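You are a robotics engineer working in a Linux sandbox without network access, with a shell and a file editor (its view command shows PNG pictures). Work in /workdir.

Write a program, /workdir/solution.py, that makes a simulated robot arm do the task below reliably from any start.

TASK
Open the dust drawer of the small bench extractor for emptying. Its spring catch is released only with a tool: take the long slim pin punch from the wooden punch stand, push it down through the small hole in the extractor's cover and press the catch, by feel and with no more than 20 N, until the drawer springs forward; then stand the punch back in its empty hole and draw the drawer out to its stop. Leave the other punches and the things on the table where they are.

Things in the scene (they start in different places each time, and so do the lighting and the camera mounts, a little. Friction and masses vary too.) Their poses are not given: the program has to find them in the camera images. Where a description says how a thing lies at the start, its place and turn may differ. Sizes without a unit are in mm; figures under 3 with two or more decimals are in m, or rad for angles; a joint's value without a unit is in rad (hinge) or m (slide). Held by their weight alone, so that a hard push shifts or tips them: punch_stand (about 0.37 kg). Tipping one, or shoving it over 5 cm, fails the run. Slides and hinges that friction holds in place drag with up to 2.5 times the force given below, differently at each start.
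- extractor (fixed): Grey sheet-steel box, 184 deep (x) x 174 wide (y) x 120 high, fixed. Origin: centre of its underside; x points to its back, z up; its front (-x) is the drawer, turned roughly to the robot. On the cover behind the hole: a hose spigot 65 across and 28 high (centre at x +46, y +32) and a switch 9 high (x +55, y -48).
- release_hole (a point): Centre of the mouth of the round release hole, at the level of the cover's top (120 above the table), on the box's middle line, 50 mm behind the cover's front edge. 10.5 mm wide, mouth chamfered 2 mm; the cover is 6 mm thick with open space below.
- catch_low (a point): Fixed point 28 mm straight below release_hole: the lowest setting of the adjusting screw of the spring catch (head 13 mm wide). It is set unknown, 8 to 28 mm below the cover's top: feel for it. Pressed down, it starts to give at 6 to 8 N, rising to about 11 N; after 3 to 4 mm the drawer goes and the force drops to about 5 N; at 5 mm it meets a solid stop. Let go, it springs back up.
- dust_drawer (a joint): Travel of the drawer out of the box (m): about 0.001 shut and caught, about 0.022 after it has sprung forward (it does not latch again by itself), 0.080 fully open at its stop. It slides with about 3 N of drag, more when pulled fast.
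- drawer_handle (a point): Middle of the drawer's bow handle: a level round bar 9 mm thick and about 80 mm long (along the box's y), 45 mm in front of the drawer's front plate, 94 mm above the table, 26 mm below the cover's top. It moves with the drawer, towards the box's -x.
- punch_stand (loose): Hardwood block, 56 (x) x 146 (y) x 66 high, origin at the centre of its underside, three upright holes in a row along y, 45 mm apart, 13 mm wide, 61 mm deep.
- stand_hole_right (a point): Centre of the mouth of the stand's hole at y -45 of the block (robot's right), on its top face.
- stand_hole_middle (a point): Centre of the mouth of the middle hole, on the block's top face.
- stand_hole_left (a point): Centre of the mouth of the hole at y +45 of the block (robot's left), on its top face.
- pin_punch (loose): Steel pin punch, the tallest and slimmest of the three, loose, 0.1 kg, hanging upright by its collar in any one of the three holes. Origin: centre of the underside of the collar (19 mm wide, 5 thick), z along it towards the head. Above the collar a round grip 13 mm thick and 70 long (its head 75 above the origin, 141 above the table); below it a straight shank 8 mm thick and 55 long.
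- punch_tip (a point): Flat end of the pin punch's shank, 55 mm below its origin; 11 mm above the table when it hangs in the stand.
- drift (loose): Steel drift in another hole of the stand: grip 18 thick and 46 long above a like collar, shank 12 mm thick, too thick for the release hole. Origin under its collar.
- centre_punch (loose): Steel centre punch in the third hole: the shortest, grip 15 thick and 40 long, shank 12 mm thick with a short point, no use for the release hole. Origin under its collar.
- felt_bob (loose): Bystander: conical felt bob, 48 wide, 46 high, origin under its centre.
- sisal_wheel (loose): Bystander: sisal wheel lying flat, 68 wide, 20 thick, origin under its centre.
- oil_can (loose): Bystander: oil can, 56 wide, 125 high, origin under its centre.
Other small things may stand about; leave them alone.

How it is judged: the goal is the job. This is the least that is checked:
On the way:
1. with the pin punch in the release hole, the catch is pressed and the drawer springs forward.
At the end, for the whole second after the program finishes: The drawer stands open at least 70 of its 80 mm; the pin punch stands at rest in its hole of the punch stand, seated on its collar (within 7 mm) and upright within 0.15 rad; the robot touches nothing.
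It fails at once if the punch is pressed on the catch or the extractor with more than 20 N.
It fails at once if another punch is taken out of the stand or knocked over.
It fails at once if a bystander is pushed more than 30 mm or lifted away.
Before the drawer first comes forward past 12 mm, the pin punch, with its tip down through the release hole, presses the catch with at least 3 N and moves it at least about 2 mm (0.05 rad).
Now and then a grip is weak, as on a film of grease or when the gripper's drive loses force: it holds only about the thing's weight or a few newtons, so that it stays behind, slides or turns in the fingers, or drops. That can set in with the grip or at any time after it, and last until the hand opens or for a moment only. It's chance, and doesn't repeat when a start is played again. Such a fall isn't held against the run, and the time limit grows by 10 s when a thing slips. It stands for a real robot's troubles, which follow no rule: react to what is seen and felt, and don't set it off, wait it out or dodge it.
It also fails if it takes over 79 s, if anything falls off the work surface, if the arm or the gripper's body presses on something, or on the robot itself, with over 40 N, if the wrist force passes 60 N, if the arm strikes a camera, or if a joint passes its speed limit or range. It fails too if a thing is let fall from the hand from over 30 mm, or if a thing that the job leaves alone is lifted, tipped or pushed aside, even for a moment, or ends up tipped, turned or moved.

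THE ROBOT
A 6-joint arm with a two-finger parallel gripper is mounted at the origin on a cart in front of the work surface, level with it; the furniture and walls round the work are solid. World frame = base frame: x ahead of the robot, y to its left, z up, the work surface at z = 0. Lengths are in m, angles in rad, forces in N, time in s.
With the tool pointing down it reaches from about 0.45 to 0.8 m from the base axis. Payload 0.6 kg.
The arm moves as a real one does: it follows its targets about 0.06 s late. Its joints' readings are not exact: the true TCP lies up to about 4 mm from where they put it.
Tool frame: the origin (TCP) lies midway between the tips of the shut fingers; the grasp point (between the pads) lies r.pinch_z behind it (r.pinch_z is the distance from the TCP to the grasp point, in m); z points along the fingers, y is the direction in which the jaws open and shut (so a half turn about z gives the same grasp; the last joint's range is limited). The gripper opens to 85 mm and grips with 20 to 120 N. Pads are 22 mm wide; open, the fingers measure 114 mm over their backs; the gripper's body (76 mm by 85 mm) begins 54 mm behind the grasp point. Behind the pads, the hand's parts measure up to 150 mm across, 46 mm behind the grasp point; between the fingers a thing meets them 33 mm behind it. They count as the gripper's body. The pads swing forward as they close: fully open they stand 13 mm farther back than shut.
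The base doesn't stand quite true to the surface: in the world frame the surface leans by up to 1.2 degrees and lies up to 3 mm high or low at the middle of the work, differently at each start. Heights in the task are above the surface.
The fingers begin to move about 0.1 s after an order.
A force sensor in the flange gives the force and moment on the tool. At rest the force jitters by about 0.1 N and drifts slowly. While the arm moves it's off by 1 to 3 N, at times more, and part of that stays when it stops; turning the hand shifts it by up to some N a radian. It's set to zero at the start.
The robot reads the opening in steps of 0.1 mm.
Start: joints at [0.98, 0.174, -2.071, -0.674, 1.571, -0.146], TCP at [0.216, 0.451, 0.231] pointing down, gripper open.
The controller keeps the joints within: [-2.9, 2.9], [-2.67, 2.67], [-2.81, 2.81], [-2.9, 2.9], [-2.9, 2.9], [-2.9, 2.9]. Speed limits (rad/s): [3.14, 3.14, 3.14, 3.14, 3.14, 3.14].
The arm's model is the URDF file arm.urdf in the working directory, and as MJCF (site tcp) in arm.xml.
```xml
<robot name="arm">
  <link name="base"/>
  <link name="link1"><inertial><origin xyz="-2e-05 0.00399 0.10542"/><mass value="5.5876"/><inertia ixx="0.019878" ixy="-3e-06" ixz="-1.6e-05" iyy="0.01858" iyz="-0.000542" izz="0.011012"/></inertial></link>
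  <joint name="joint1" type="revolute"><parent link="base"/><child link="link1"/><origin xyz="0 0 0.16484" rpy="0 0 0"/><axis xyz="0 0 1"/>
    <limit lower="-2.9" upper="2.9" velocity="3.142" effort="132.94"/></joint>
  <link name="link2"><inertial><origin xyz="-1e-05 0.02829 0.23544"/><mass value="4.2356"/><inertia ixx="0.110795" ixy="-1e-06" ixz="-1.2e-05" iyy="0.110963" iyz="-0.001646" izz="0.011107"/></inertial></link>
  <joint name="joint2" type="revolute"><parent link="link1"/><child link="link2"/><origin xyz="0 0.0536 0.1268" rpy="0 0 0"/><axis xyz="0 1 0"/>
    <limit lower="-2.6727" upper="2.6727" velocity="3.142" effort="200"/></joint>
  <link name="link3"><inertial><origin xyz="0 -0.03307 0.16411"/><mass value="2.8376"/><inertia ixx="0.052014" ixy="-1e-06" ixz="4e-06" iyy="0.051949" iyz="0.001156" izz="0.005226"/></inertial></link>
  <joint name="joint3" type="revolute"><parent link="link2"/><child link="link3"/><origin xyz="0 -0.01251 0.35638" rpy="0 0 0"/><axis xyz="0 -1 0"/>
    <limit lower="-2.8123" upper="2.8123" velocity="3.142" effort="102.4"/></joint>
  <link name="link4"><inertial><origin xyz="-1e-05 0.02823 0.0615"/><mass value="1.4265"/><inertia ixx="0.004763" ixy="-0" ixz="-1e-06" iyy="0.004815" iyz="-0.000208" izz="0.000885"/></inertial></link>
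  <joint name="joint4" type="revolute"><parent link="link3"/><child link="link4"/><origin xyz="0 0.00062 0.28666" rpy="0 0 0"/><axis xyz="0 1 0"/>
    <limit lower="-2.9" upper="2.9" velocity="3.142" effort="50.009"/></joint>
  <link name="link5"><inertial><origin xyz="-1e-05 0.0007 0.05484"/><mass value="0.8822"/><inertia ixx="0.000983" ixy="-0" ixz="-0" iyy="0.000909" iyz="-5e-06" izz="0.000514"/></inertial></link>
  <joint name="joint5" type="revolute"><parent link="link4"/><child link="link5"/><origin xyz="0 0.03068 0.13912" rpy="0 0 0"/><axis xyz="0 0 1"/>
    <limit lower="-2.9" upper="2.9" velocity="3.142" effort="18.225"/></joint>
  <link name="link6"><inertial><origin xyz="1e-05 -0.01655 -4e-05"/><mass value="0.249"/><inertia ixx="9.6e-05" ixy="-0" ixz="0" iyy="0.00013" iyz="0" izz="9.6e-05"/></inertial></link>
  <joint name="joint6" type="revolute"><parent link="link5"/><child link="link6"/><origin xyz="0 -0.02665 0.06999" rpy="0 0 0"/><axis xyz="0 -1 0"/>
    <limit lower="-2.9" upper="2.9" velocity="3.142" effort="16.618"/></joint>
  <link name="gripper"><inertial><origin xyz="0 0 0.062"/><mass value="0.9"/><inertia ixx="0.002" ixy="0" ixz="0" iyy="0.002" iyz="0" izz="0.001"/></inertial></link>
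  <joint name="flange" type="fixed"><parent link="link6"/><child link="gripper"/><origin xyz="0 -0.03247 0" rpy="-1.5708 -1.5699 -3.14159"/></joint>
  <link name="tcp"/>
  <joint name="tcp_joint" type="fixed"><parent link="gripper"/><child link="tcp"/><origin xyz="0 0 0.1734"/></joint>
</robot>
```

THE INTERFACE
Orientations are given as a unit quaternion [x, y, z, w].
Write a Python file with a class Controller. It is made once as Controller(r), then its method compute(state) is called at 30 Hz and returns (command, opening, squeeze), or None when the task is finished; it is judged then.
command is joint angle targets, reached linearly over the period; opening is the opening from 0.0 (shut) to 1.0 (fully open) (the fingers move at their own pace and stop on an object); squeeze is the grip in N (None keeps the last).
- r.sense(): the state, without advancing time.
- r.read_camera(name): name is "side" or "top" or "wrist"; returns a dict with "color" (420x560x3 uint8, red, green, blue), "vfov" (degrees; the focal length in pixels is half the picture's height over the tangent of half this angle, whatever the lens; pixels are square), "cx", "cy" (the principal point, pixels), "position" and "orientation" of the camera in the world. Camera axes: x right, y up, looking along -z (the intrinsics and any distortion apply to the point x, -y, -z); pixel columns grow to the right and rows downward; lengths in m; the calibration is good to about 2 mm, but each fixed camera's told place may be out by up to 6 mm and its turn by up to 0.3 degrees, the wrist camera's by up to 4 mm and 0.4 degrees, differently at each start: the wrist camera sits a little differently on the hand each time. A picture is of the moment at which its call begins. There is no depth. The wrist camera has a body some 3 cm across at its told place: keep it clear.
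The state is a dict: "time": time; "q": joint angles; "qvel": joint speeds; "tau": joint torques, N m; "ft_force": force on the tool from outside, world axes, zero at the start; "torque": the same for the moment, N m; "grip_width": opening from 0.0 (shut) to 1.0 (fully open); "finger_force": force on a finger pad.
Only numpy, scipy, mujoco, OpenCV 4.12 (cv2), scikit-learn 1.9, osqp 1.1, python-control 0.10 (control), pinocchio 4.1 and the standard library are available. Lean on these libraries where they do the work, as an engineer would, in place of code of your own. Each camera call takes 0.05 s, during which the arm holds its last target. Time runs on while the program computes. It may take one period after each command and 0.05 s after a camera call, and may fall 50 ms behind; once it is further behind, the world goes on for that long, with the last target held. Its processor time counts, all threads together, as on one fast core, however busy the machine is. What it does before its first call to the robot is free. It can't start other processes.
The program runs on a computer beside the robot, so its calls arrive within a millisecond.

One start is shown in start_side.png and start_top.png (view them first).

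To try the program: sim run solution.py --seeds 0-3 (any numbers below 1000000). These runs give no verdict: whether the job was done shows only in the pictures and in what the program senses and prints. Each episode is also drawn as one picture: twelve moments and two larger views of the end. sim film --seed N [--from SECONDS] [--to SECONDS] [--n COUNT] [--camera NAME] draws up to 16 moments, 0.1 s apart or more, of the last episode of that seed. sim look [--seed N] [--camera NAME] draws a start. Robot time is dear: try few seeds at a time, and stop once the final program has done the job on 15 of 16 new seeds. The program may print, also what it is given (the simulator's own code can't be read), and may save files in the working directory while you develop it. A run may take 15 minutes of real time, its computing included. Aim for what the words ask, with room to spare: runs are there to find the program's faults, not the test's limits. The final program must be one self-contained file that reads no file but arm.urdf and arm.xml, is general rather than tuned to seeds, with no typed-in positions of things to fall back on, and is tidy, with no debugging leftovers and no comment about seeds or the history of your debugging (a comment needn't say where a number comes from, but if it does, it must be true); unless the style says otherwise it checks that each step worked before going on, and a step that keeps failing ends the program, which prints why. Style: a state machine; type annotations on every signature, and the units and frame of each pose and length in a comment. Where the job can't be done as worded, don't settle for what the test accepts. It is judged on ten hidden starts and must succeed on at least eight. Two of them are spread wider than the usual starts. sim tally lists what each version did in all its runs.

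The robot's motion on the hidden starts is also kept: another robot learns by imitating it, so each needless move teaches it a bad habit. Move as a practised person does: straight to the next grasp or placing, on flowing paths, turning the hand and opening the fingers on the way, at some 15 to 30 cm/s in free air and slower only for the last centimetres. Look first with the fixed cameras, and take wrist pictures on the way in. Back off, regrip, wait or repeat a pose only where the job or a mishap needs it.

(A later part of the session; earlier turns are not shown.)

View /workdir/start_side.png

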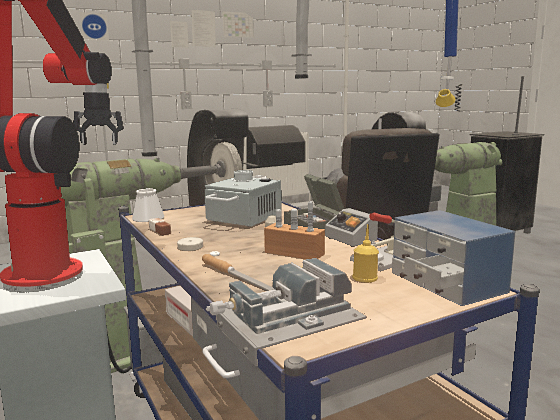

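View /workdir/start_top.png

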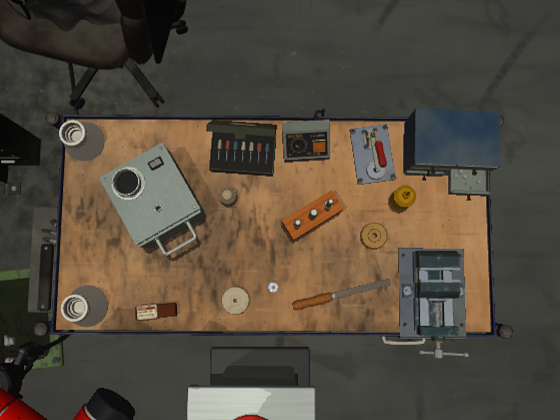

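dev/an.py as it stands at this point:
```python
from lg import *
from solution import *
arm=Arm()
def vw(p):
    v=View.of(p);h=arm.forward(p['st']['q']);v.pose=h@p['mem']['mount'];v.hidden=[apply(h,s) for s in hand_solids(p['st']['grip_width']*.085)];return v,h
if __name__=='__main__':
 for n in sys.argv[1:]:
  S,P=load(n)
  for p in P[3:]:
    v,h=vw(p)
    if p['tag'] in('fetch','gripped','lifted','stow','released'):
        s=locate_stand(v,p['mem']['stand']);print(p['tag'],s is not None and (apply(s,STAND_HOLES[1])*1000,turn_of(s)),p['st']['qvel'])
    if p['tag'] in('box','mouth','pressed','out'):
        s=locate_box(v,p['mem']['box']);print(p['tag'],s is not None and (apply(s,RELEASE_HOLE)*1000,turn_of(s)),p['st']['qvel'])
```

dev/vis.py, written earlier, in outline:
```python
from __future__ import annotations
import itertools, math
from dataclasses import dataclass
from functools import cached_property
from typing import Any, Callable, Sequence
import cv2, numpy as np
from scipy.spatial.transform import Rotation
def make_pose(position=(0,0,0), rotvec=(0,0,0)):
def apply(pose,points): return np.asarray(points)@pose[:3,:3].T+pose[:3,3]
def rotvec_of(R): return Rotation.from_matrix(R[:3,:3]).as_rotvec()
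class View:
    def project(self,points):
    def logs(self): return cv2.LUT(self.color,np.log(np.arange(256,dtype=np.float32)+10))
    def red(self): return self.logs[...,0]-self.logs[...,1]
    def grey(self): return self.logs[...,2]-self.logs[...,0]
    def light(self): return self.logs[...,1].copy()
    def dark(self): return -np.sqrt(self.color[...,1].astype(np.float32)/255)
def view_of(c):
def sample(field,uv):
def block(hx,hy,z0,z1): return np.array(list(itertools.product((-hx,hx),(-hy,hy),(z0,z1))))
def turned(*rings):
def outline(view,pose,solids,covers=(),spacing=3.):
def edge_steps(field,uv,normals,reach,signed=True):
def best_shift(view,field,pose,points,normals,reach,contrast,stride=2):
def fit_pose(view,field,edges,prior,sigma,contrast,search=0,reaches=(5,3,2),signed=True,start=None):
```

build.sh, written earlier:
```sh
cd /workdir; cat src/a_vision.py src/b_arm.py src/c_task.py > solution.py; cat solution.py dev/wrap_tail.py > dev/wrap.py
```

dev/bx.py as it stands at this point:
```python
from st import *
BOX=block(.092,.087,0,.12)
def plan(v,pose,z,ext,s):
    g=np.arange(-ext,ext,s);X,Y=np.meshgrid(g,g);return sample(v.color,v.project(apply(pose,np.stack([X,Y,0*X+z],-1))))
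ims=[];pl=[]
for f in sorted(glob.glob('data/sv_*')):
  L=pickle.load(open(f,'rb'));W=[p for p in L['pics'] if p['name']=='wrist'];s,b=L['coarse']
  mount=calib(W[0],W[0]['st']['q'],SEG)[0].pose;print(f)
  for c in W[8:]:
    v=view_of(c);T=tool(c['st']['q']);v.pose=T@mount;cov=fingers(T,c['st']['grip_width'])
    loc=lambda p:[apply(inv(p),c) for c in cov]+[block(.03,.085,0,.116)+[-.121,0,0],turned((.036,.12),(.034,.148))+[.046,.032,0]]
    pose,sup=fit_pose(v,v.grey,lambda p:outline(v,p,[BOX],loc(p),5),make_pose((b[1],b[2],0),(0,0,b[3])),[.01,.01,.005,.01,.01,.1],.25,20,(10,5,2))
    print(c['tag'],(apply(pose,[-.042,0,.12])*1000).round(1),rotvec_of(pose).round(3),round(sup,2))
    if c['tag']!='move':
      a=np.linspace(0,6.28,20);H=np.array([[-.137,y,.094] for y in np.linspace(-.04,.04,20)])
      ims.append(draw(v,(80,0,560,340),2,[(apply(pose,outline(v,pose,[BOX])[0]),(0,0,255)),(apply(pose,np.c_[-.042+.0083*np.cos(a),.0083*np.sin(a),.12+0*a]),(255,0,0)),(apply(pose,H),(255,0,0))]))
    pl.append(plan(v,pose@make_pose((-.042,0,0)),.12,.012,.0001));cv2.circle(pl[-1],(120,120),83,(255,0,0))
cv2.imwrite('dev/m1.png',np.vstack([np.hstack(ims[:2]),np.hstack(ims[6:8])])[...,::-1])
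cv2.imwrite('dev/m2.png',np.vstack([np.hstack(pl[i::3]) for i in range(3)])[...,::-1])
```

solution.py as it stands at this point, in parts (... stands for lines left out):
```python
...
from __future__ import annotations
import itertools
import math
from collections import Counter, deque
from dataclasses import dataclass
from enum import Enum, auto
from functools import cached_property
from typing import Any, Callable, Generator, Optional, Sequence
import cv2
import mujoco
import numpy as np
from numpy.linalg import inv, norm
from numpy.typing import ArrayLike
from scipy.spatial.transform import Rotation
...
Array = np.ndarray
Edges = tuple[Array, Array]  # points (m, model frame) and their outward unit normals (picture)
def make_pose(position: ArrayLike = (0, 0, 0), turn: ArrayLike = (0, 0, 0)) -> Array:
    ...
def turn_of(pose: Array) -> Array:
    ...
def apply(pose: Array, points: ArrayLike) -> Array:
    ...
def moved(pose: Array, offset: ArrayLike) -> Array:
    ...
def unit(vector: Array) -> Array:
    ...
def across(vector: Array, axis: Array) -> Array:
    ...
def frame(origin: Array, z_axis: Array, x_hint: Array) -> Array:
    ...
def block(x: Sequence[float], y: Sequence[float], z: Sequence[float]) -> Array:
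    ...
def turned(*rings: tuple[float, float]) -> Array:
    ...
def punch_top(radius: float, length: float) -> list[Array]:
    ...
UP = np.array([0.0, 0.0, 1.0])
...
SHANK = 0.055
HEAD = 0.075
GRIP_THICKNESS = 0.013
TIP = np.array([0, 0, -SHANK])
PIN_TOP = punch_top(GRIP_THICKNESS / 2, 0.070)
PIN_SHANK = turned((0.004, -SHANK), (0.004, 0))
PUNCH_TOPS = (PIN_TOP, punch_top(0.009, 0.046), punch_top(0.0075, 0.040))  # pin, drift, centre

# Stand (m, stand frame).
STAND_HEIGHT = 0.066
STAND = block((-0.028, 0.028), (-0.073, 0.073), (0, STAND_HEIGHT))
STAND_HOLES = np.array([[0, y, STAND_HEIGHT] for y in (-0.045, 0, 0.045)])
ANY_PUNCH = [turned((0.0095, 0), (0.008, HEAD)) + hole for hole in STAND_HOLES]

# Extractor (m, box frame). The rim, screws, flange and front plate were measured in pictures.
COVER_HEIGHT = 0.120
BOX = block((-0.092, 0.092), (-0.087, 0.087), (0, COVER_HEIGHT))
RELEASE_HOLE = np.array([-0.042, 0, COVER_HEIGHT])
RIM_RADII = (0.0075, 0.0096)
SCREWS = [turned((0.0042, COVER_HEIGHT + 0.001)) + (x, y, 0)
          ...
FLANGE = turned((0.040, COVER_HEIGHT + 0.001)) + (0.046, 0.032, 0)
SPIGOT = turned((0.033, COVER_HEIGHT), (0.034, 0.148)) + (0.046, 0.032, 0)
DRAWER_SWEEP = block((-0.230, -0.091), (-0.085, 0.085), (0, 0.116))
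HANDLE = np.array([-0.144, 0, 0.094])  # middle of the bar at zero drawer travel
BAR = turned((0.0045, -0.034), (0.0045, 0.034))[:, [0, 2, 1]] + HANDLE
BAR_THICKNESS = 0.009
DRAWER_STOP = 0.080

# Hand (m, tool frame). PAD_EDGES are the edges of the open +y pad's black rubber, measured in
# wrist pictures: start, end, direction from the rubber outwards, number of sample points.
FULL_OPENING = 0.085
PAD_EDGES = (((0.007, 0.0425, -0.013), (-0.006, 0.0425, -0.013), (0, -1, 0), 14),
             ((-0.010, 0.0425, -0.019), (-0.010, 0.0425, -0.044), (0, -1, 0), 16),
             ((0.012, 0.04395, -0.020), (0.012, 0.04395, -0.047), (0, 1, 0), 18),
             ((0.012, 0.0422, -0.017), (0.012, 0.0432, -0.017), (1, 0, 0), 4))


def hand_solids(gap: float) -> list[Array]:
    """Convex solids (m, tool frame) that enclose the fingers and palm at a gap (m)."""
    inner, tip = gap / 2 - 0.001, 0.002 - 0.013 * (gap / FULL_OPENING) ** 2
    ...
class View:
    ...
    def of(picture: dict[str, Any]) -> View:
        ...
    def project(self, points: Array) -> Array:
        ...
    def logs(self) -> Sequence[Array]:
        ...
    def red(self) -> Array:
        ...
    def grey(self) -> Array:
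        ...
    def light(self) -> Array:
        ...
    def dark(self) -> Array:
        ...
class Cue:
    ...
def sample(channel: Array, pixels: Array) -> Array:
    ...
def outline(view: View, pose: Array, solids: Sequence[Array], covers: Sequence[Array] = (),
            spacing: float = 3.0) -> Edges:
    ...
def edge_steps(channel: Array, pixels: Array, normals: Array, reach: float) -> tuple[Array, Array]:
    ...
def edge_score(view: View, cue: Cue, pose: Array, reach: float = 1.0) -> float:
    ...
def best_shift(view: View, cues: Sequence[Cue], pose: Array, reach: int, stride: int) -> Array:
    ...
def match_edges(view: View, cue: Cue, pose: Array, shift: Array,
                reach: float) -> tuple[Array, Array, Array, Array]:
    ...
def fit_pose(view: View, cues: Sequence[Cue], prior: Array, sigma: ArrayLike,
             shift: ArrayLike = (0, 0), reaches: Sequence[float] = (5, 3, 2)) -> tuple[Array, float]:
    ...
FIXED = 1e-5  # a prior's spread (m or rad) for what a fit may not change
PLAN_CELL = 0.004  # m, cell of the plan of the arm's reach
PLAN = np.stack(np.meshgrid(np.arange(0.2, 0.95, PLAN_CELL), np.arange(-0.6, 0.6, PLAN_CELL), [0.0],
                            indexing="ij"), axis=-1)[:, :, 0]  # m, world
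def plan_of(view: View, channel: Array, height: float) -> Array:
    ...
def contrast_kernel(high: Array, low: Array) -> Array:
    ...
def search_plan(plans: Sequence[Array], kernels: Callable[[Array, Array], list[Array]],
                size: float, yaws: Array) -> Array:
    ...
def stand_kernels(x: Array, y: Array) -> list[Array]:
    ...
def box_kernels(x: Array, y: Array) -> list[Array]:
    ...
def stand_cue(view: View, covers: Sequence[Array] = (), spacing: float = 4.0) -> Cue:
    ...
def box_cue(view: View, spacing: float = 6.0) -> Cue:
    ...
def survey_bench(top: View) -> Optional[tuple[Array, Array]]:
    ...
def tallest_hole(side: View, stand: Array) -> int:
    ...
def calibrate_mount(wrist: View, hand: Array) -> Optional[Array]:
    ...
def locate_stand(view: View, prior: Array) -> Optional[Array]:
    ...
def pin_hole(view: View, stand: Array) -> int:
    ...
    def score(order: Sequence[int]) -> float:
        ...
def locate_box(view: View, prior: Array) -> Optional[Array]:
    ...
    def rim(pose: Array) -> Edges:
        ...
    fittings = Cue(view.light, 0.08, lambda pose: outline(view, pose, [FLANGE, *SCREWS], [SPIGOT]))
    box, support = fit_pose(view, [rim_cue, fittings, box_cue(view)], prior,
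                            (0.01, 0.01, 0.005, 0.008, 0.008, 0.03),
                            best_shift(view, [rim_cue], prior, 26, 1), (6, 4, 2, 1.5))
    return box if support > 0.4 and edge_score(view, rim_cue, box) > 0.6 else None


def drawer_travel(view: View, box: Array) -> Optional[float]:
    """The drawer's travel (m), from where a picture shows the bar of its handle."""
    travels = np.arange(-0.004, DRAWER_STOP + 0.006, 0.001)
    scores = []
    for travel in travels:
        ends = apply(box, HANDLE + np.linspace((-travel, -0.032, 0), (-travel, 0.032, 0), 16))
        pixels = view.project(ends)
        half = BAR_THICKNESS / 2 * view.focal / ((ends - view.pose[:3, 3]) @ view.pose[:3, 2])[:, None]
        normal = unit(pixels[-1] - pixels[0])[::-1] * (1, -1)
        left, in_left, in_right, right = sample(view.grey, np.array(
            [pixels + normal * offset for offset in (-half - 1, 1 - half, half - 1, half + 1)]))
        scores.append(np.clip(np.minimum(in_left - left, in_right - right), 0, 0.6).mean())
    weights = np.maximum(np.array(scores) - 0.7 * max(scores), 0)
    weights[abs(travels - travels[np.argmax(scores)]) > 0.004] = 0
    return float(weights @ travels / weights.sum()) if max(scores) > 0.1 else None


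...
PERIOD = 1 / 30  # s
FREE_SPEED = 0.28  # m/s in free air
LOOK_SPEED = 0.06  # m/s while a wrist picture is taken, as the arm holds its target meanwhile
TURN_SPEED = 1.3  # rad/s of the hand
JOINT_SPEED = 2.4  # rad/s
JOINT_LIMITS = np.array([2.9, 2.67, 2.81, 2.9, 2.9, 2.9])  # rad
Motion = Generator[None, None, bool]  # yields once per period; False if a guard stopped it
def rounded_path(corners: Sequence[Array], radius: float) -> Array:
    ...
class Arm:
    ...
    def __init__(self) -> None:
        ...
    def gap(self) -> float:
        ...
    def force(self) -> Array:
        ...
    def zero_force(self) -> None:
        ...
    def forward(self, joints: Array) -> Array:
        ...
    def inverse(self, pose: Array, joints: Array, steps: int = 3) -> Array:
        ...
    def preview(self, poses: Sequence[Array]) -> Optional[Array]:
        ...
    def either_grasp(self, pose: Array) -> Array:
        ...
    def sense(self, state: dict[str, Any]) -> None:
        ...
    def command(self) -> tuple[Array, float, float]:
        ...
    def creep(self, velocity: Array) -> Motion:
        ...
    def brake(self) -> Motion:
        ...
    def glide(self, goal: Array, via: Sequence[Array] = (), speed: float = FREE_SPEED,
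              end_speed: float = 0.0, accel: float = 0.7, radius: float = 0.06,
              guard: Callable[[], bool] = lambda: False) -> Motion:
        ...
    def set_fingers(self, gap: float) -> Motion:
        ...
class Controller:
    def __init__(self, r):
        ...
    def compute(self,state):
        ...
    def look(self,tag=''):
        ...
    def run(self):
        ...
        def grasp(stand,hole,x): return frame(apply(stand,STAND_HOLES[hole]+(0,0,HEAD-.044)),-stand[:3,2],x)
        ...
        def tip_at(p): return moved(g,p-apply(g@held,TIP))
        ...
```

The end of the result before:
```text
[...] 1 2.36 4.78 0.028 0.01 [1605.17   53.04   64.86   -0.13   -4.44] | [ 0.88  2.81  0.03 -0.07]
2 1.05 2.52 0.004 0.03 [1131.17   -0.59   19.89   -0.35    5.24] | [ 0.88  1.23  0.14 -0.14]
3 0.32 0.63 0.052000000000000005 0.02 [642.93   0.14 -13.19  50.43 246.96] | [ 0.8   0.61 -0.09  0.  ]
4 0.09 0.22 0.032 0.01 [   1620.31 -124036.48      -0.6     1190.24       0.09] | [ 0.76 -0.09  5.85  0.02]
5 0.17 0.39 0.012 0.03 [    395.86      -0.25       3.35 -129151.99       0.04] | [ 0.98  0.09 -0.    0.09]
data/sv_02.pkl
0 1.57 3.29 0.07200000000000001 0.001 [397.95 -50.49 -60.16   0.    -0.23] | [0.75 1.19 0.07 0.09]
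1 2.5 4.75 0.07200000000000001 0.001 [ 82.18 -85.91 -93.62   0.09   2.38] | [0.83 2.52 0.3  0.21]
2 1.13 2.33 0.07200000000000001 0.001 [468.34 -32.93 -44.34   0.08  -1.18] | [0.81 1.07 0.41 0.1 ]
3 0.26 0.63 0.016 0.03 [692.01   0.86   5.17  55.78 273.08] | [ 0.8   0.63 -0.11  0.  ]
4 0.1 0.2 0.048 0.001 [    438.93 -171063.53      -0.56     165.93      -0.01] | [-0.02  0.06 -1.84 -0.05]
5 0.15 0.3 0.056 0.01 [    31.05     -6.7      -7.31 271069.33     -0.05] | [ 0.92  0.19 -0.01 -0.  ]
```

```bash
cd /workdir; python - <<'E'
s=open('src/a_vision.py').read()
new='''def punch_scores(view: View, poses: Array) -> Array:
    """How well (0 to 1) the picture shows the pin punch at each of many poses (world)."""
    heights, radii, angles, weights = PIN_OUTLINE.T
    axis = poses[:, None, :3, 2]
    centres = poses[:, None, :3, 3] + heights[:, None] * axis
    sideways = np.cross(axis, poses[:, None, :3, 3] - view.pose[:3, 3])
    sideways /= norm(sideways, axis=-1, keepdims=True) + 1e-9
    sight = centres - view.pose[:3, 3]
    headwards = np.cross(sideways, axis) * np.sign(-(sight * axis).sum(axis=-1, keepdims=True))
    cos, sin = np.cos(angles)[:, None], np.sin(angles)[:, None]
    pixels = view.project(centres + radii[:, None] * (cos * headwards + sin * sideways))
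    middle = view.project(poses[:, None, :3, 3])
    lengthways = view.project(poses[:, None, :3, 3] + 0.01 * axis) - middle
    crossways = view.project(poses[:, None, :3, 3] + 0.01 * sideways) - middle
    normals = 1.3 * sum(share * way / (norm(way, axis=-1, keepdims=True) + 1e-9)
                        for share, way in ((cos, lengthways), (sin, crossways)))
    light, grey = (sample(channel, pixels - normals) - sample(channel, pixels + normals)
                   for channel in (view.light, view.grey))
    return np.clip(np.maximum(abs(light) / 0.3, grey / 0.4), 0, 1) @ weights / weights.sum()


def fit_punch(view: View, guess: Array, sigma: ArrayLike) -> Array:
    """Refine the pin punch's pose (world); `sigma` as for fit_pose."""
    bare = View(view.color, view.pose, view.focal, view.centre)
    edges = outline(bare, guess, [*PIN_TOP, PIN_SHANK], spacing=2)
    cues = [Cue(view.light, 0.2, lambda _: edges, signed=False), Cue(view.grey, 0.3, lambda _: edges)]
    return fit_pose(view, cues, guess, sigma, reaches=(2.5, 1.5))[0]


def locate_held(view: View, hand: Array, held: Array) -> Optional[Array]:
    """Pose (tool frame) of the pin punch, which may have slid or turned between the pads since
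    it was at `held` (tool frame); `hand` is the tool's pose (world)."""
    slides, tilts = (grid.ravel() for grid in np.meshgrid(np.arange(-40, 41) * 0.001,
                                                          np.arange(-30, 31) * 0.012))
    pivot = apply(inv(held), PAD_CENTRE)[2] * UP
    changes = np.tile(np.eye(4), (len(tilts), 1, 1))
    changes[:, :3, :3] = Rotation.from_rotvec(np.outer(tilts, (0, 1, 0))).as_matrix()
    changes[:, :3, 3] = pivot + changes[:, :3, :3] @ (np.outer(slides, UP) - pivot)
    head = (held @ changes @ (0, 0, HEAD, 1))[:, 2]
    possible = (head > PALM - 0.002) & (head < -0.003)
    small = (abs(slides) < 0.0025) & (abs(tilts) < 0.03)
    for choice, enough in ((small, 0.7), (possible, 0.55)):
        poses = hand @ held @ changes[choice]
        scores = punch_scores(view, poses) - 0.3 * abs(tilts[choice]) - abs(slides[choice])
        global SC;SC=scores.max()
        if scores.max() > enough:
            best = poses[scores.argmax()]
            return inv(hand) @ fit_punch(view, best, (0.0004, 0.0003, 0.0007, 0.003, 0.01, FIXED))
    return None


def drawer_travel('''
s=s.replace("def drawer_travel(",new)
s=s.replace("# Stand (m, stand frame).",'''# Rows of height (m), radius (m), angle (rad, zero towards the head in the picture) and weight.
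PIN_OUTLINE = np.array(
    [(z, 0.004, a, 0.5) for z in (-0.05, -0.042, -0.034, -0.026) for a in (-np.pi / 2, np.pi / 2)]
    + [(z, 0.0065, a, 0.5) for z in (0.02, 0.035, 0.05, 0.065) for a in (-np.pi / 2, np.pi / 2)]
    + [(-SHANK, 0.004, np.pi + a, 1.5) for a in (-0.7, 0, 0.7)]
    + [(0.0, 0.0095, np.pi + a, 1) for a in (-1.3, -1.0, -0.7, 0.7, 1.0, 1.3)]
    + [(HEAD - 0.002, 0.0065, a, 1) for a in (-1.0, -0.5, 0, 0.5, 1.0)])

# Stand (m, stand frame).''').replace("\n\n# Rows of height","\n# Rows of height")
s=s.replace("FULL_OPENING = 0.085\n","FULL_OPENING = 0.085\nPAD_CENTRE = np.array([0, 0, -0.0187])\nPALM = PAD_CENTRE[2] - 0.033\n")
open('src/a_vision.py','w').write(s)
E
sh dev/build.sh; cat > dev/hd.py <<'E'
from an import *
import solution,time
from vis import draw
ims=[]
def desc(h): return np.r_[apply(h,TIP)*1000,h[0,2]]
for n in sys.argv[1:]:
  S,P=load(n)
  for p in P[3:]:
    if p['tag'] in('gripped','lifted','stow','box','mouth','pressed','out'):
        v,h=vw(p);q=[x for x in P if 'held' in x['mem']][0]
        held=q['mem']['held'];held=frame(held[:3,3],held[:3,2],np.array([1.,0,0]))
        r=locate_held(v,h,held);out=[p['tag'],round(solution.SC,2),(desc(r)-desc(held)).round(3) if r is not None else None]
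        for sl,ti in ((.006,0),(-.015,.1),(-.004,-.05)):
            t=time.time();r2=locate_held(v,h,held@make_pose((0,0,.05))@make_pose((0,0,sl),(0,ti,0))@make_pose((0,0,-.05)));out+=[round(solution.SC,2),(desc(r2)-desc(held)).round(2) if r2 is not None else None]
        print(*out,round(time.time()-t,3))
        if r is not None:
            v.hidden=();ims.append(draw(v,(245,195,305,370),4,[(apply(h@r,outline(v,h@r,[*PIN_TOP,PIN_SHANK])[0]),(255,0,0))]))
grid(ims,7)
E
python dev/hd.py 0 1
```

View /workdir/dev/m0.png

```text
Traceback (most recent call last):
  File "/workdir/dev/hd.py", line 12, in <module>
    r=locate_held(v,h,held);out=[p['tag'],round(solution.SC,2),(desc(r)-desc(held)).round(3) if r is not None else None]
  File "/workdir/solution.py", line 507, in locate_held
    changes[:, :3, 3] = pivot + changes[:, :3, :3] @ (np.outer(slides, UP) - pivot)
                                ~~~~~~~~~~~~~~~~~~~^~~~~~~~~~~~~~~~~~~~~~~~~~~~~~~~
ValueError: matmul: Input operand 1 has a mismatch in its core dimension 0, with gufunc signature (n?,k),(k,m?)->(n?,m?) (size 4941 is different from 3)
```

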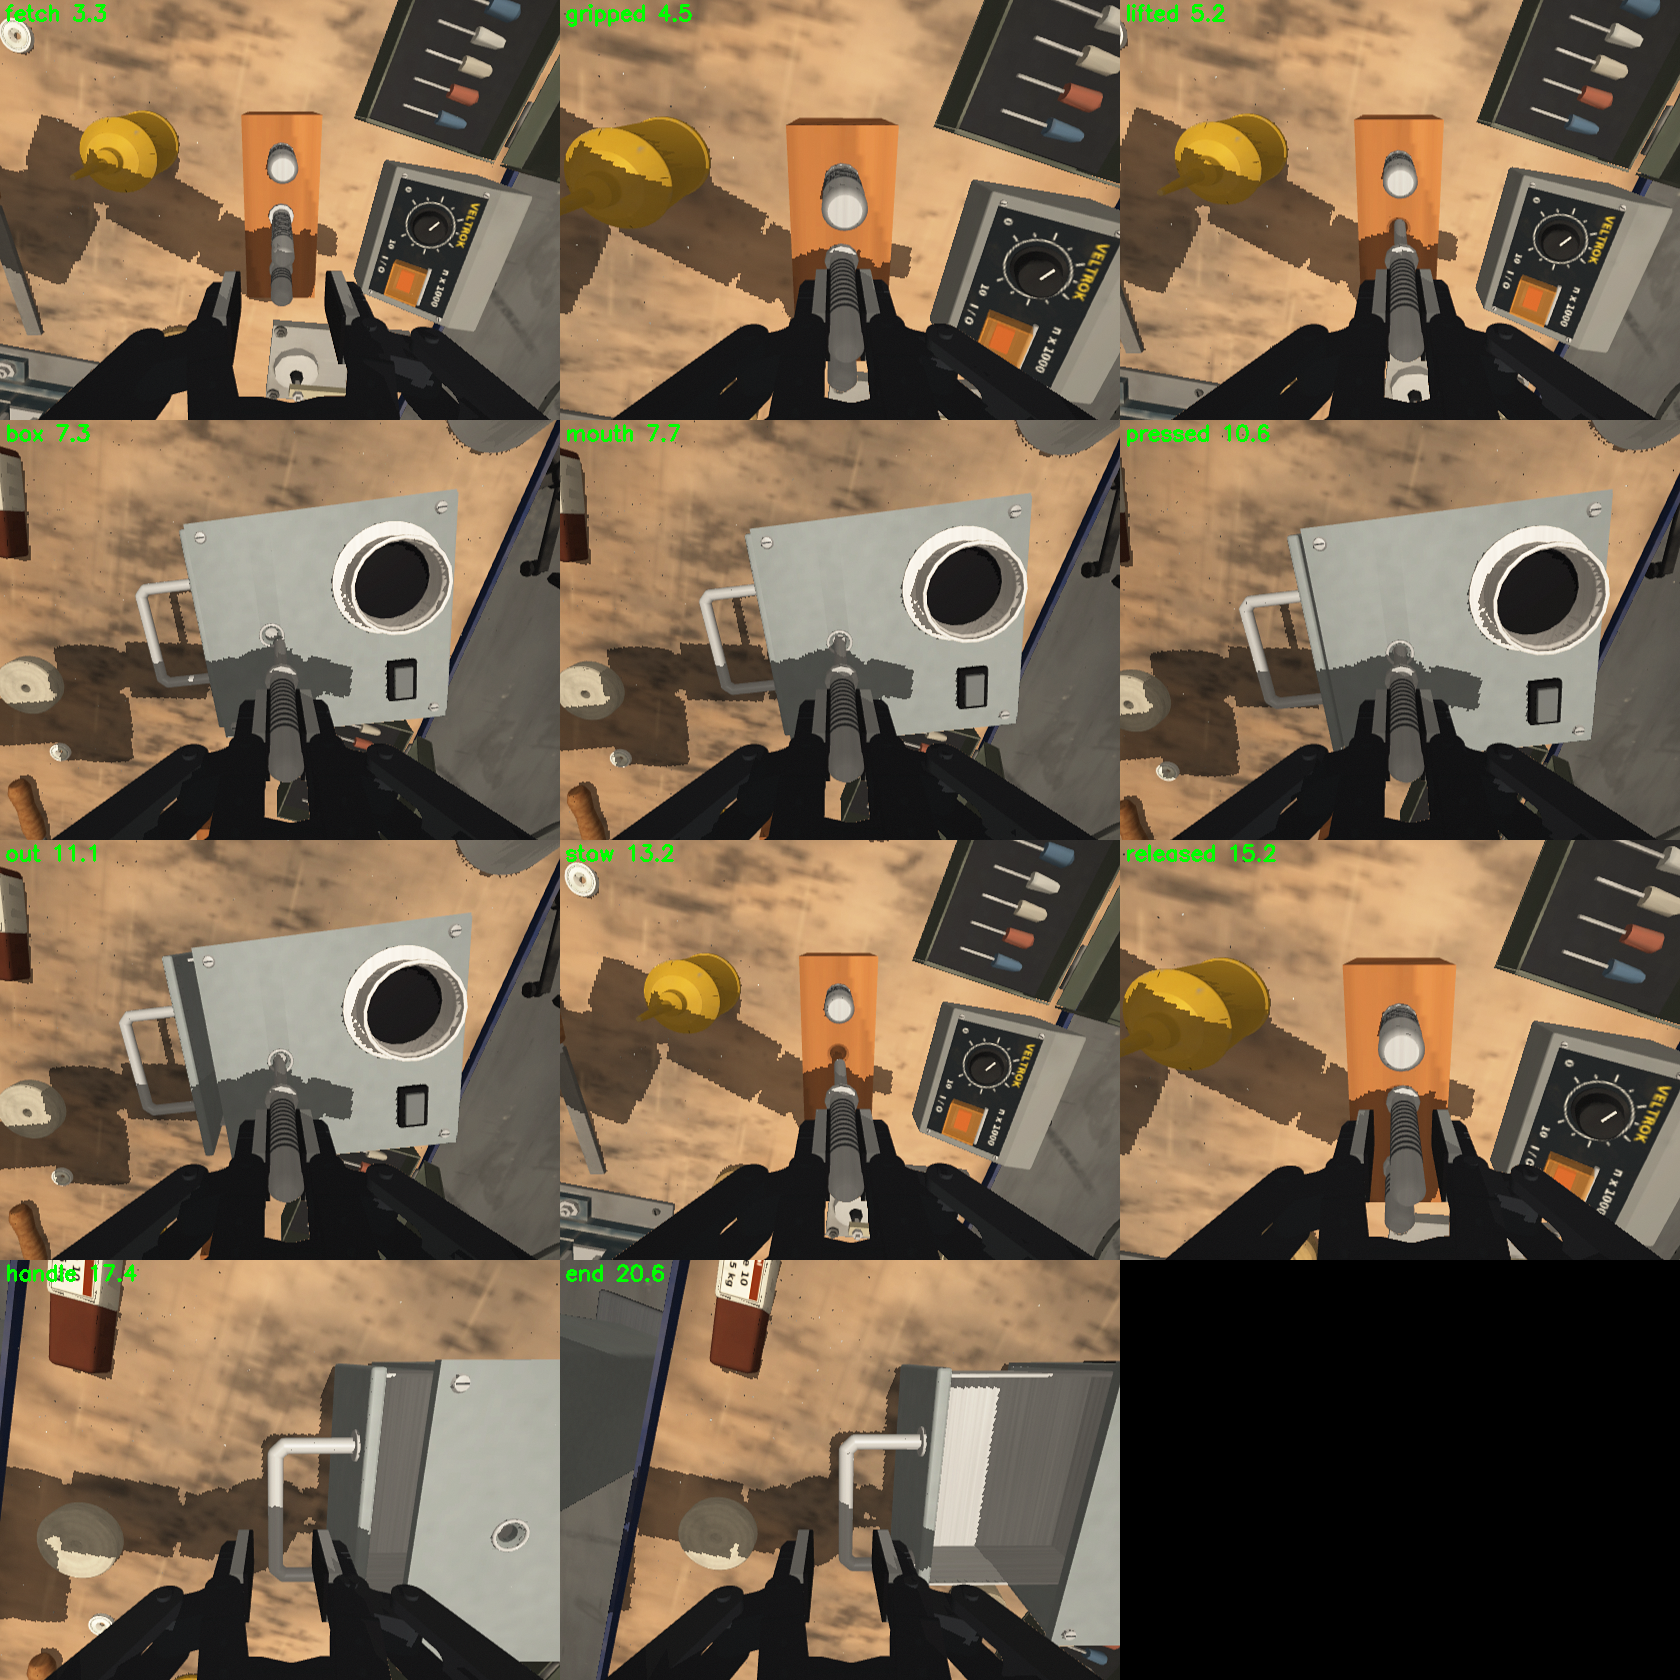

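```bash
cd /workdir; python - <<'E'
s=open('src/a_vision.py').read()
s=s.replace('''    changes[:, :3, :3] = Rotation.from_rotvec(np.outer(tilts, (0, 1, 0))).as_matrix()
    changes[:, :3, 3] = pivot + changes[:, :3, :3] @ (np.outer(slides, UP) - pivot)
''','''    turns = Rotation.from_rotvec(np.outer(tilts, (0, 1, 0)))
    changes[:, :3, :3] = turns.as_matrix()
    changes[:, :3, 3] = pivot + turns.apply(np.outer(slides, UP) - pivot)
''')
open('src/a_vision.py','w').write(s)
E
sh dev/build.sh; python dev/hd.py 0 1
```

View /workdir/dev/m0.png

```text
gripped 0.77 [-17.333  -0.146  -3.371   0.166] 0.77 [-25.65  -0.08 -10.2    0.26] 0.77 [-17.73  -0.14  -7.51   0.19] 0.74 [-17.36  -0.14  -3.27   0.17] 0.021
lifted 0.98 [-0.941 -0.148  2.296  0.005] 0.8 [ 2.74 -0.14 -7.49 -0.03] 0.92 [-0.43 -0.16 -0.26  0.02] 0.97 [-0.97 -0.14  2.38  0.  ] 0.02
box 0.91 [-0.335 -0.083  1.962  0.002] 0.76 [ 2.52 -0.07 -3.82 -0.03] 0.84 [-0.22 -0.08  0.27  0.01] 0.91 [-0.37 -0.08  2.05  0.  ] 0.021
mouth 0.9 [-1.14  -0.091  2.09   0.008] 0.76 [ 1.36 -0.1  -3.8  -0.01] 0.85 [-0.35 -0.08  0.21  0.02] 0.91 [-1.16 -0.09  2.17  0.01] 0.021
pressed 0.76 [-2.285 -0.151  1.324  0.023] 0.8 [-3.68 -0.09  1.12  0.03] 0.73 [-11.82  -0.09  13.9    0.1 ] 0.79 [-5.99 -0.14  0.98  0.05] 0.021
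out 0.89 [-1.178 -0.077  2.071  0.009] 0.73 [ 2.57 -0.11 -6.87 -0.03] 0.85 [-0.48 -0.06 -0.37  0.02] 0.9 [-1.13 -0.07  2.18  0.01] 0.021
stow 0.99 [-1.004 -0.083  2.262  0.006] 0.78 [ 1.92 -0.07 -3.91 -0.02] 0.92 [-0.28 -0.08  0.36  0.01] 0.97 [-1.03 -0.08  2.34  0.01] 0.021
gripped 0.74 [-18.078   0.222  -5.52    0.178] 0.74 [-18.08   0.22  -5.52   0.18] 0.71 [-17.47   0.12  -8.59   0.19] 0.73 [-18.13   0.22  -5.43   0.18] 0.02
lifted 1.0 [-0.609 -0.103  1.013  0.003] 0.87 [ 2.24 -0.21 -4.94 -0.02] 0.96 [-0.47 -0.12 -0.71  0.02] 0.98 [-0.58 -0.1   1.12  0.  ] 0.02
box 0.75 [-0.192  0.061  0.975  0.   ] 0.79 [-19.02   0.26  -5.8    0.19] 0.75 [-17.55   0.18  -8.67   0.19] 0.78 [-19.07   0.28  -5.69   0.19] 0.021
mouth 0.7 [-1.437  0.08   0.325  0.015] 0.78 [-19.08   0.27  -5.79   0.19] 0.79 [-20.62   0.08 -10.49   0.23] 0.77 [-19.13   0.28  -5.69   0.19] 0.02
pressed 0.8 [-2.745  0.074  0.112  0.026] 0.79 [-2.75  0.07  0.11  0.03] 0.78 [-20.7    0.13 -10.55   0.23] 0.78 [-19.03   0.28  -5.65   0.18] 0.022
out 0.78 [-19.059   0.246  -5.786   0.186] 0.79 [-19.06   0.25  -5.79   0.19] 0.76 [-17.57   0.2   -8.67   0.19] 0.77 [-19.11   0.26  -5.69   0.19] 0.02
stow 0.98 [-0.379 -0.03   1.112  0.   ] 0.84 [ 1.67 -0.13 -3.65 -0.01] 0.95 [-0.36 -0.05 -0.7   0.01] 0.98 [-0.4  -0.03  1.2  -0.  ] 0.021
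```

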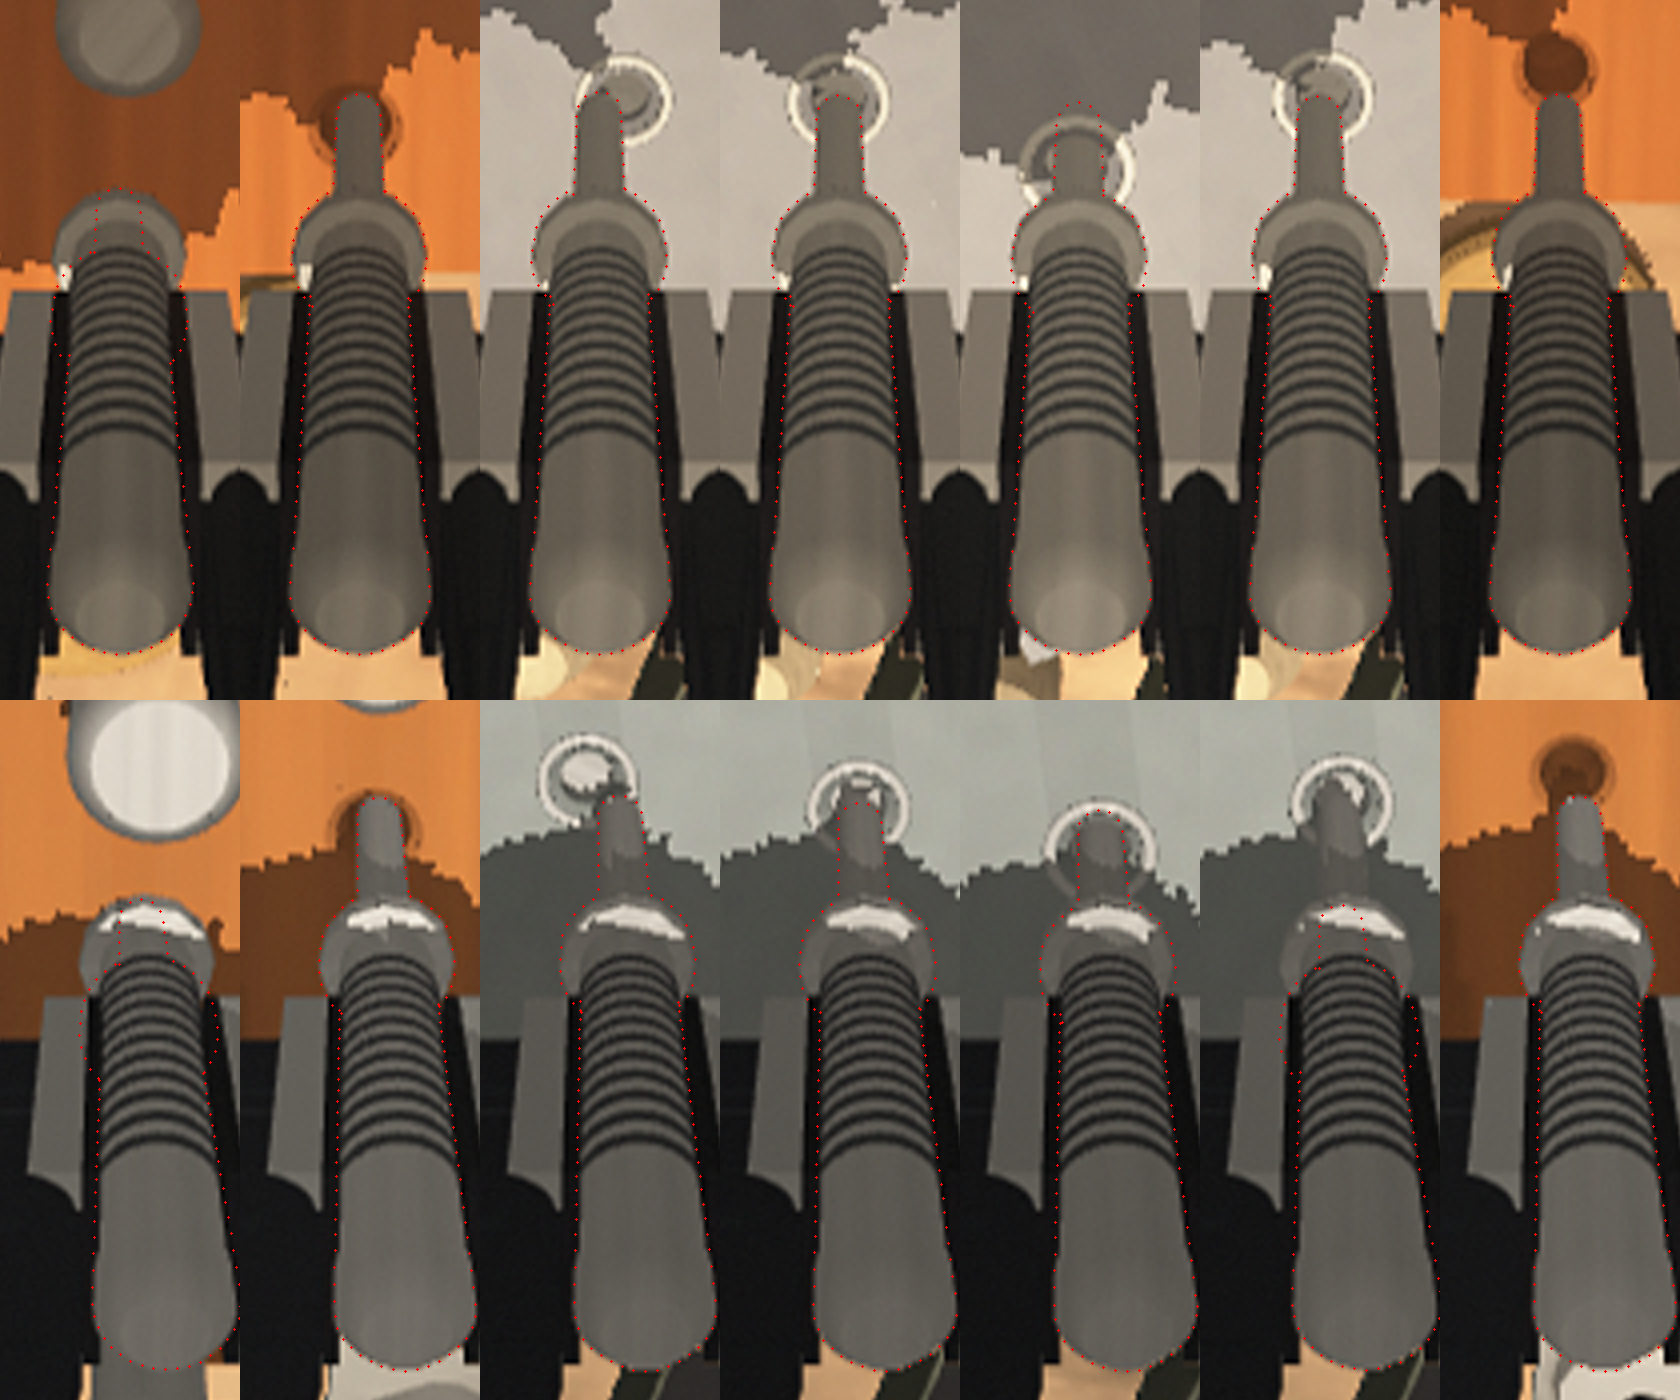

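```bash
cd /workdir; cat > dev/gr.py <<'E'
from an import *
from scipy.signal import find_peaks
import matplotlib; matplotlib.use('Agg'); import matplotlib.pyplot as plt
fig,ax=plt.subplots(figsize=(16,5))
for n in sys.argv[1:]:
  S,P=load(n)
  for p in P[3:]:
    if p['tag'] in('gripped','stow','released'):
        v,h=vw(p);held=[x for x in P if 'held' in x['mem']][0]['mem']['held'];held=frame(held[:3,3],held[:3,2],np.array([1.,0,0]))
        z=np.arange(-.005,.085,.0001);L=sample(v.light,v.project(apply(h@held,np.c_[.0065+0*z,0*z,z]))[None])[0]
        pk=find_peaks(-cv2.GaussianBlur(L[None],(0,0),4)[0],prominence=.15)[0];print(held[:3,3]*1000,(z[pk]*1000).round(1));ax.plot(z*1000,L)
plt.savefig('dev/m1.png')
E
python dev/gr.py 0 1
```

```text
[-0.0877  0.2563 30.9217] [13.2 17.5 21.3 25.3 29.3 33.3 37.6 41.4 45.5 49.5 53.5]
[-0.0877  0.2563 30.9217] [13.2 17.5 21.3 25.3 29.4 33.3 37.5 41.4 45.6 49.6 53.5]
[-0.0877  0.2563 30.9217] [14.8 18.9 23.1 27.1 31.1 35.  39.2 43.1 47.2 51.2 55.3]
[ 0.1295  0.0946 30.9768] [14.3 18.5 22.4 26.4 30.4 34.7 38.5 42.6 46.6 50.6 54.7]
[ 0.1295  0.0946 30.9768] [14.3 18.5 22.3 26.3 30.4 34.6 38.5 42.6 46.7 50.6 54.7]
[ 0.1295  0.0946 30.9768] [16.5 20.6 24.5 28.5 32.6 36.6 40.7 44.7 48.7 52.7 56.7]
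```

```bash
cd /workdir; python - <<'E'
s=open('src/a_vision.py').read()
a=s.index("def punch_scores(");b=s.index("def drawer_travel(")
new='''def variations(pose: Array, pivot: float, x: ArrayLike = 0, y: ArrayLike = 0, z: ArrayLike = 0,
               roll: ArrayLike = 0, pitch: ArrayLike = 0) -> Array:
    """A punch's pose, shifted along its own axes (m) and tilted about its x and y (rad) at the
    height `pivot` (m, punch frame), in every combination of the values given."""
    grid = np.stack(np.meshgrid(x, y, z, roll, pitch, 0.0), axis=-1).reshape(-1, 6)
    turns = Rotation.from_rotvec(grid[:, 3:])
    changes = np.tile(np.eye(4), (len(grid), 1, 1))
    changes[:, :3, :3] = turns.as_matrix()
    changes[:, :3, 3] = pivot * UP + turns.apply(grid[:, :3] - pivot * UP)
    return pose @ changes


def spread(reach: float, step: float) -> Array:
    """Values from -reach to reach."""
    return step * np.arange(-round(reach / step), round(reach / step) + 1)


def facing_axes(view: View, poses: Array) -> tuple[Array, Array, Array, Array]:
    """For punch poses (world): origins (m), and unit vectors along the punch, square to it
    towards the camera, and square to both."""
    origin, axis = poses[:, None, :3, 3], poses[:, None, :3, 2]
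    sideways = np.cross(view.pose[:3, 3] - origin, axis)
    sideways /= norm(sideways, axis=-1, keepdims=True) + 1e-9
    return origin, axis, np.cross(axis, sideways), sideways


def groove_scores(view: View, poses: Array) -> Array:
    """How well (up to 1) the picture shows the pin punch's grooves at each pose (world)."""
    origin, axis, facing, _ = facing_axes(view, poses)
    heights = GROOVES[0] + GROOVE_PITCH / 2 * np.arange(-3, 2 * len(GROOVES) + 2)
    line = origin + GRIP_THICKNESS / 2 * facing + heights[:, None] * axis
    light = sample(view.light, view.project(line))
    dips = np.tanh(((light[:, :-2:2] + light[:, 2::2]) / 2 - light[:, 1::2]) / 0.5)
    return (dips[:, 1:-1].sum(axis=1) - abs(dips[:, 0]) - abs(dips[:, -1])) / len(GROOVES)


def outline_scores(view: View, poses: Array) -> Array:
    """How well (0 to 1) the picture shows the outline of the pin punch's top at each pose (world)."""
    origin, axis, facing, sideways = facing_axes(view, poses)
    heights, radii, angles = PIN_OUTLINE.T[:, :, None]
    centres = origin + heights * axis
    outwards = np.sin(angles) * sideways + np.cos(angles) * facing
    pixels = view.project(centres + radii * outwards)
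    normals = view.project(centres + radii * (outwards - np.cos(angles) * axis)) - view.project(centres)
    normals *= 1.5 / (norm(normals, axis=-1, keepdims=True) + 1e-9)
    light, grey = (sample(channel, pixels - normals) - sample(channel, pixels + normals)
                   for channel in (view.light, view.grey))
    return np.clip(np.maximum(abs(light) / 0.3, grey / 0.4), 0, 1).mean(axis=1)


def locate_held(view: View, hand: Array, held: Array) -> Optional[Array]:
    """Pose (tool frame) of the pin punch, which may have slid or turned between the pads since
    it was at `held` (tool frame); `hand` is the tool's pose (world)."""
    pivot = min(apply(inv(held), PAD_CENTRE)[2], HEAD)
    options = variations(held, pivot, z=spread(0.001, 0.00025), pitch=spread(0.012, 0.002))
    scores = groove_scores(view, hand @ options)
    global SC;SC=scores.max()
    if scores.max() > 0.5 and outline_scores(view, hand @ options[[scores.argmax()]])[0] > 0.5:
        return held
    options = variations(held, pivot, z=spread(0.04, 0.0007), pitch=spread(0.5, 0.008))
    head = options[:, 2] @ (0, 0, HEAD, 1)
    options = options[(head > PALM - 0.003) & (head < 0)]
    likely = options[np.argsort(groove_scores(view, hand @ options))[-6:]]
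    options = np.vstack([variations(pose, 0.035, x=spread(0.001, 0.0005), z=spread(0.0015, 0.0003),
                                    pitch=spread(0.012, 0.004)) for pose in likely])
    grooves = groove_scores(view, hand @ options)
    best = np.argmax(grooves + 0.3 * outline_scores(view, hand @ options))
    SC=grooves[best]
    return options[best] if grooves[best] > 0.3 else None


'''
s=s[:a]+new+s[b:]
a=s.index("# Rows of height");b=s.index("# Stand (m, stand frame).")
s=s[:a]+'''GROOVE_PITCH = 0.004
GROOVES = 0.015 + GROOVE_PITCH * np.arange(11)  # heights of the grip's dark rings, from pictures
# Points of its outline: height, radius, and angle (rad) round it from the side facing the camera.
PIN_OUTLINE = np.array(
    [(z, 0.0065, a) for z in (0.015, 0.03, 0.045, 0.06, 0.07) for a in (-np.pi / 2, np.pi / 2)]
    + [(0.001, 0.0095, a) for a in (-1.4, -1.0, -0.7, 0.7, 1.0, 1.4)]
    + [(HEAD - 0.003, 0.0065, np.pi + a) for a in (-1.0, -0.5, 0, 0.5, 1.0)])

'''+s[b:]
open('src/a_vision.py','w').write(s)
E
sh dev/build.sh; cat > dev/hd.py <<'E'
from an import *
import solution,time
def desc(h): return np.r_[apply(h,TIP)*1000,h[0,2]]
for n in sys.argv[1:]:
  S,P=load(n)
  for p in P[3:]:
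    if p['tag'] in('gripped','lifted','stow','box','mouth','pressed','out'):
        v,h=vw(p)
        if p['tag']=='gripped':
            held=[x for x in P if 'held' in x['mem']][0]['mem']['held'];held=frame(held[:3,3],held[:3,2],np.array([1.,0,0]))
            o=variations(held,.035,x=spread(.002,.0001),pitch=spread(.01,.002));sc=groove_scores(v,h@o);print('ref',desc(o[sc.argmax()])-desc(held),sc.max());held=o[sc.argmax()]
        r=locate_held(v,h,held);out=[p['tag'],round(solution.SC,2),outline_scores(v,(h@held)[None]).round(2),(desc(r)-desc(held)).round(3) if r is not None else None]
        for sl,ti in ((.004,0),(-.015,.1),(-.004,-.05),(0,.03)):
            t=time.time();r2=locate_held(v,h,held@make_pose((0,0,.05))@make_pose((0,0,sl),(0,ti,0))@make_pose((0,0,-.05)));out+=[round(solution.SC,2),(desc(r2)-desc(held)).round(2)[[0,2,3]] if r2 is not None else None]
        print(*out,round(time.time()-t,3))
E
python dev/hd.py 0 1
```

```text
ref [ 0.9    -0.      0.0001  0.    ] 0.7738917
gripped 0.77 [1.] [0. 0. 0. 0.] 0.64 [ 0. -4.  0.] 0.77 [ 0.17 -1.53  0.01] 0.78 [ 0.28 -0.8   0.  ] 0.64 [-3.15 -0.05  0.03] 0.001
lifted 0.77 [1.] [0. 0. 0. 0.] 0.65 [ 0. -4.  0.] 0.76 [ 0.17 -1.53  0.01] 0.77 [ 0.28 -0.8   0.  ] 0.62 [-3.15 -0.05  0.03] 0.001
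box 0.78 [0.99] [0. 0. 0. 0.] 0.65 [ 0. -4.  0.] 0.78 [ 0.17 -1.53  0.01] 0.78 [ 0.28 -0.8   0.  ] 0.65 [-3.15 -0.05  0.03] 0.001
mouth 0.77 [1.] [0. 0. 0. 0.] 0.65 [ 0. -4.  0.] 0.77 [ 0.17 -1.53  0.01] 0.77 [ 0.28 -0.8   0.  ] 0.64 [-3.15 -0.05  0.03] 0.001
pressed 0.76 [1.] [0. 0. 0. 0.] 0.64 [ 0. -4.  0.] 0.76 [ 0.17 -1.53  0.01] 0.76 [ 0.05 -0.39  0.  ] 0.63 [-3.15 -0.05  0.03] 0.001
out 0.77 [0.99] [0. 0. 0. 0.] 0.65 [ 0. -4.  0.] 0.77 [ 0.48 -2.13  0.01] 0.77 [ 0.14  0.1  -0.  ] 0.64 [-3.15 -0.05  0.03] 0.001
stow 0.77 [1.] [0. 0. 0. 0.] 0.64 [ 0. -4.  0.] 0.76 [ 0.17 -1.53  0.01] 0.77 [ 0.28 -0.8   0.  ] 0.63 [-3.15 -0.05  0.03] 0.001
ref [ 0.66   0.    -0.002 -0.004] 0.8519086
gripped 0.85 [0.9] [0. 0. 0. 0.] 0.71 [-0.02 -4.    0.  ] 0.86 [ 0.68 -2.43  0.01] 0.85 [ 0.66 -1.4   0.  ] 0.7 [-3.15 -0.03  0.03] 0.001
lifted 0.86 [1.] [0. 0. 0. 0.] 0.71 [-0.02 -4.    0.  ] 0.86 [ 0.78 -3.93  0.02] 0.86 [ 0.04 -0.4   0.  ] 0.71 [-3.15 -0.03  0.03] 0.001
box 0.85 [0.85] [0. 0. 0. 0.] 0.7 [-0.02 -4.    0.  ] 0.85 [ 0.68 -2.43  0.01] 0.85 [ 0.28 -0.8   0.  ] 0.69 [-3.15 -0.03  0.03] 0.001
mouth 0.85 [0.87] [0. 0. 0. 0.] 0.71 [-0.02 -4.    0.  ] 0.85 [-0.23 -0.94  0.01] 0.85 [-0.19 -0.69  0.01] 0.7 [-3.15 -0.03  0.03] 0.001
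pressed 0.85 [0.81] [0. 0. 0. 0.] 0.72 [-0.02 -4.    0.  ] 0.85 [ 0.08 -1.54  0.01] 0.85 [-0.19 -0.69  0.01] 0.7 [-3.15 -0.03  0.03] 0.001
out 0.86 [0.86] [0. 0. 0. 0.] 0.72 [-0.02 -4.    0.  ] 0.85 [ 0.13 -0.93  0.  ] 0.86 [ 0.04 -0.4   0.  ] 0.7 [-3.15 -0.03  0.03] 0.001
stow 0.86 [0.98] [0. 0. 0. 0.] 0.71 [-0.02 -4.    0.  ] 0.86 [ 0.68 -2.43  0.01] 0.86 [ 0.28 -0.8   0.  ] 0.7 [-3.15 -0.03  0.03] 0.001
```

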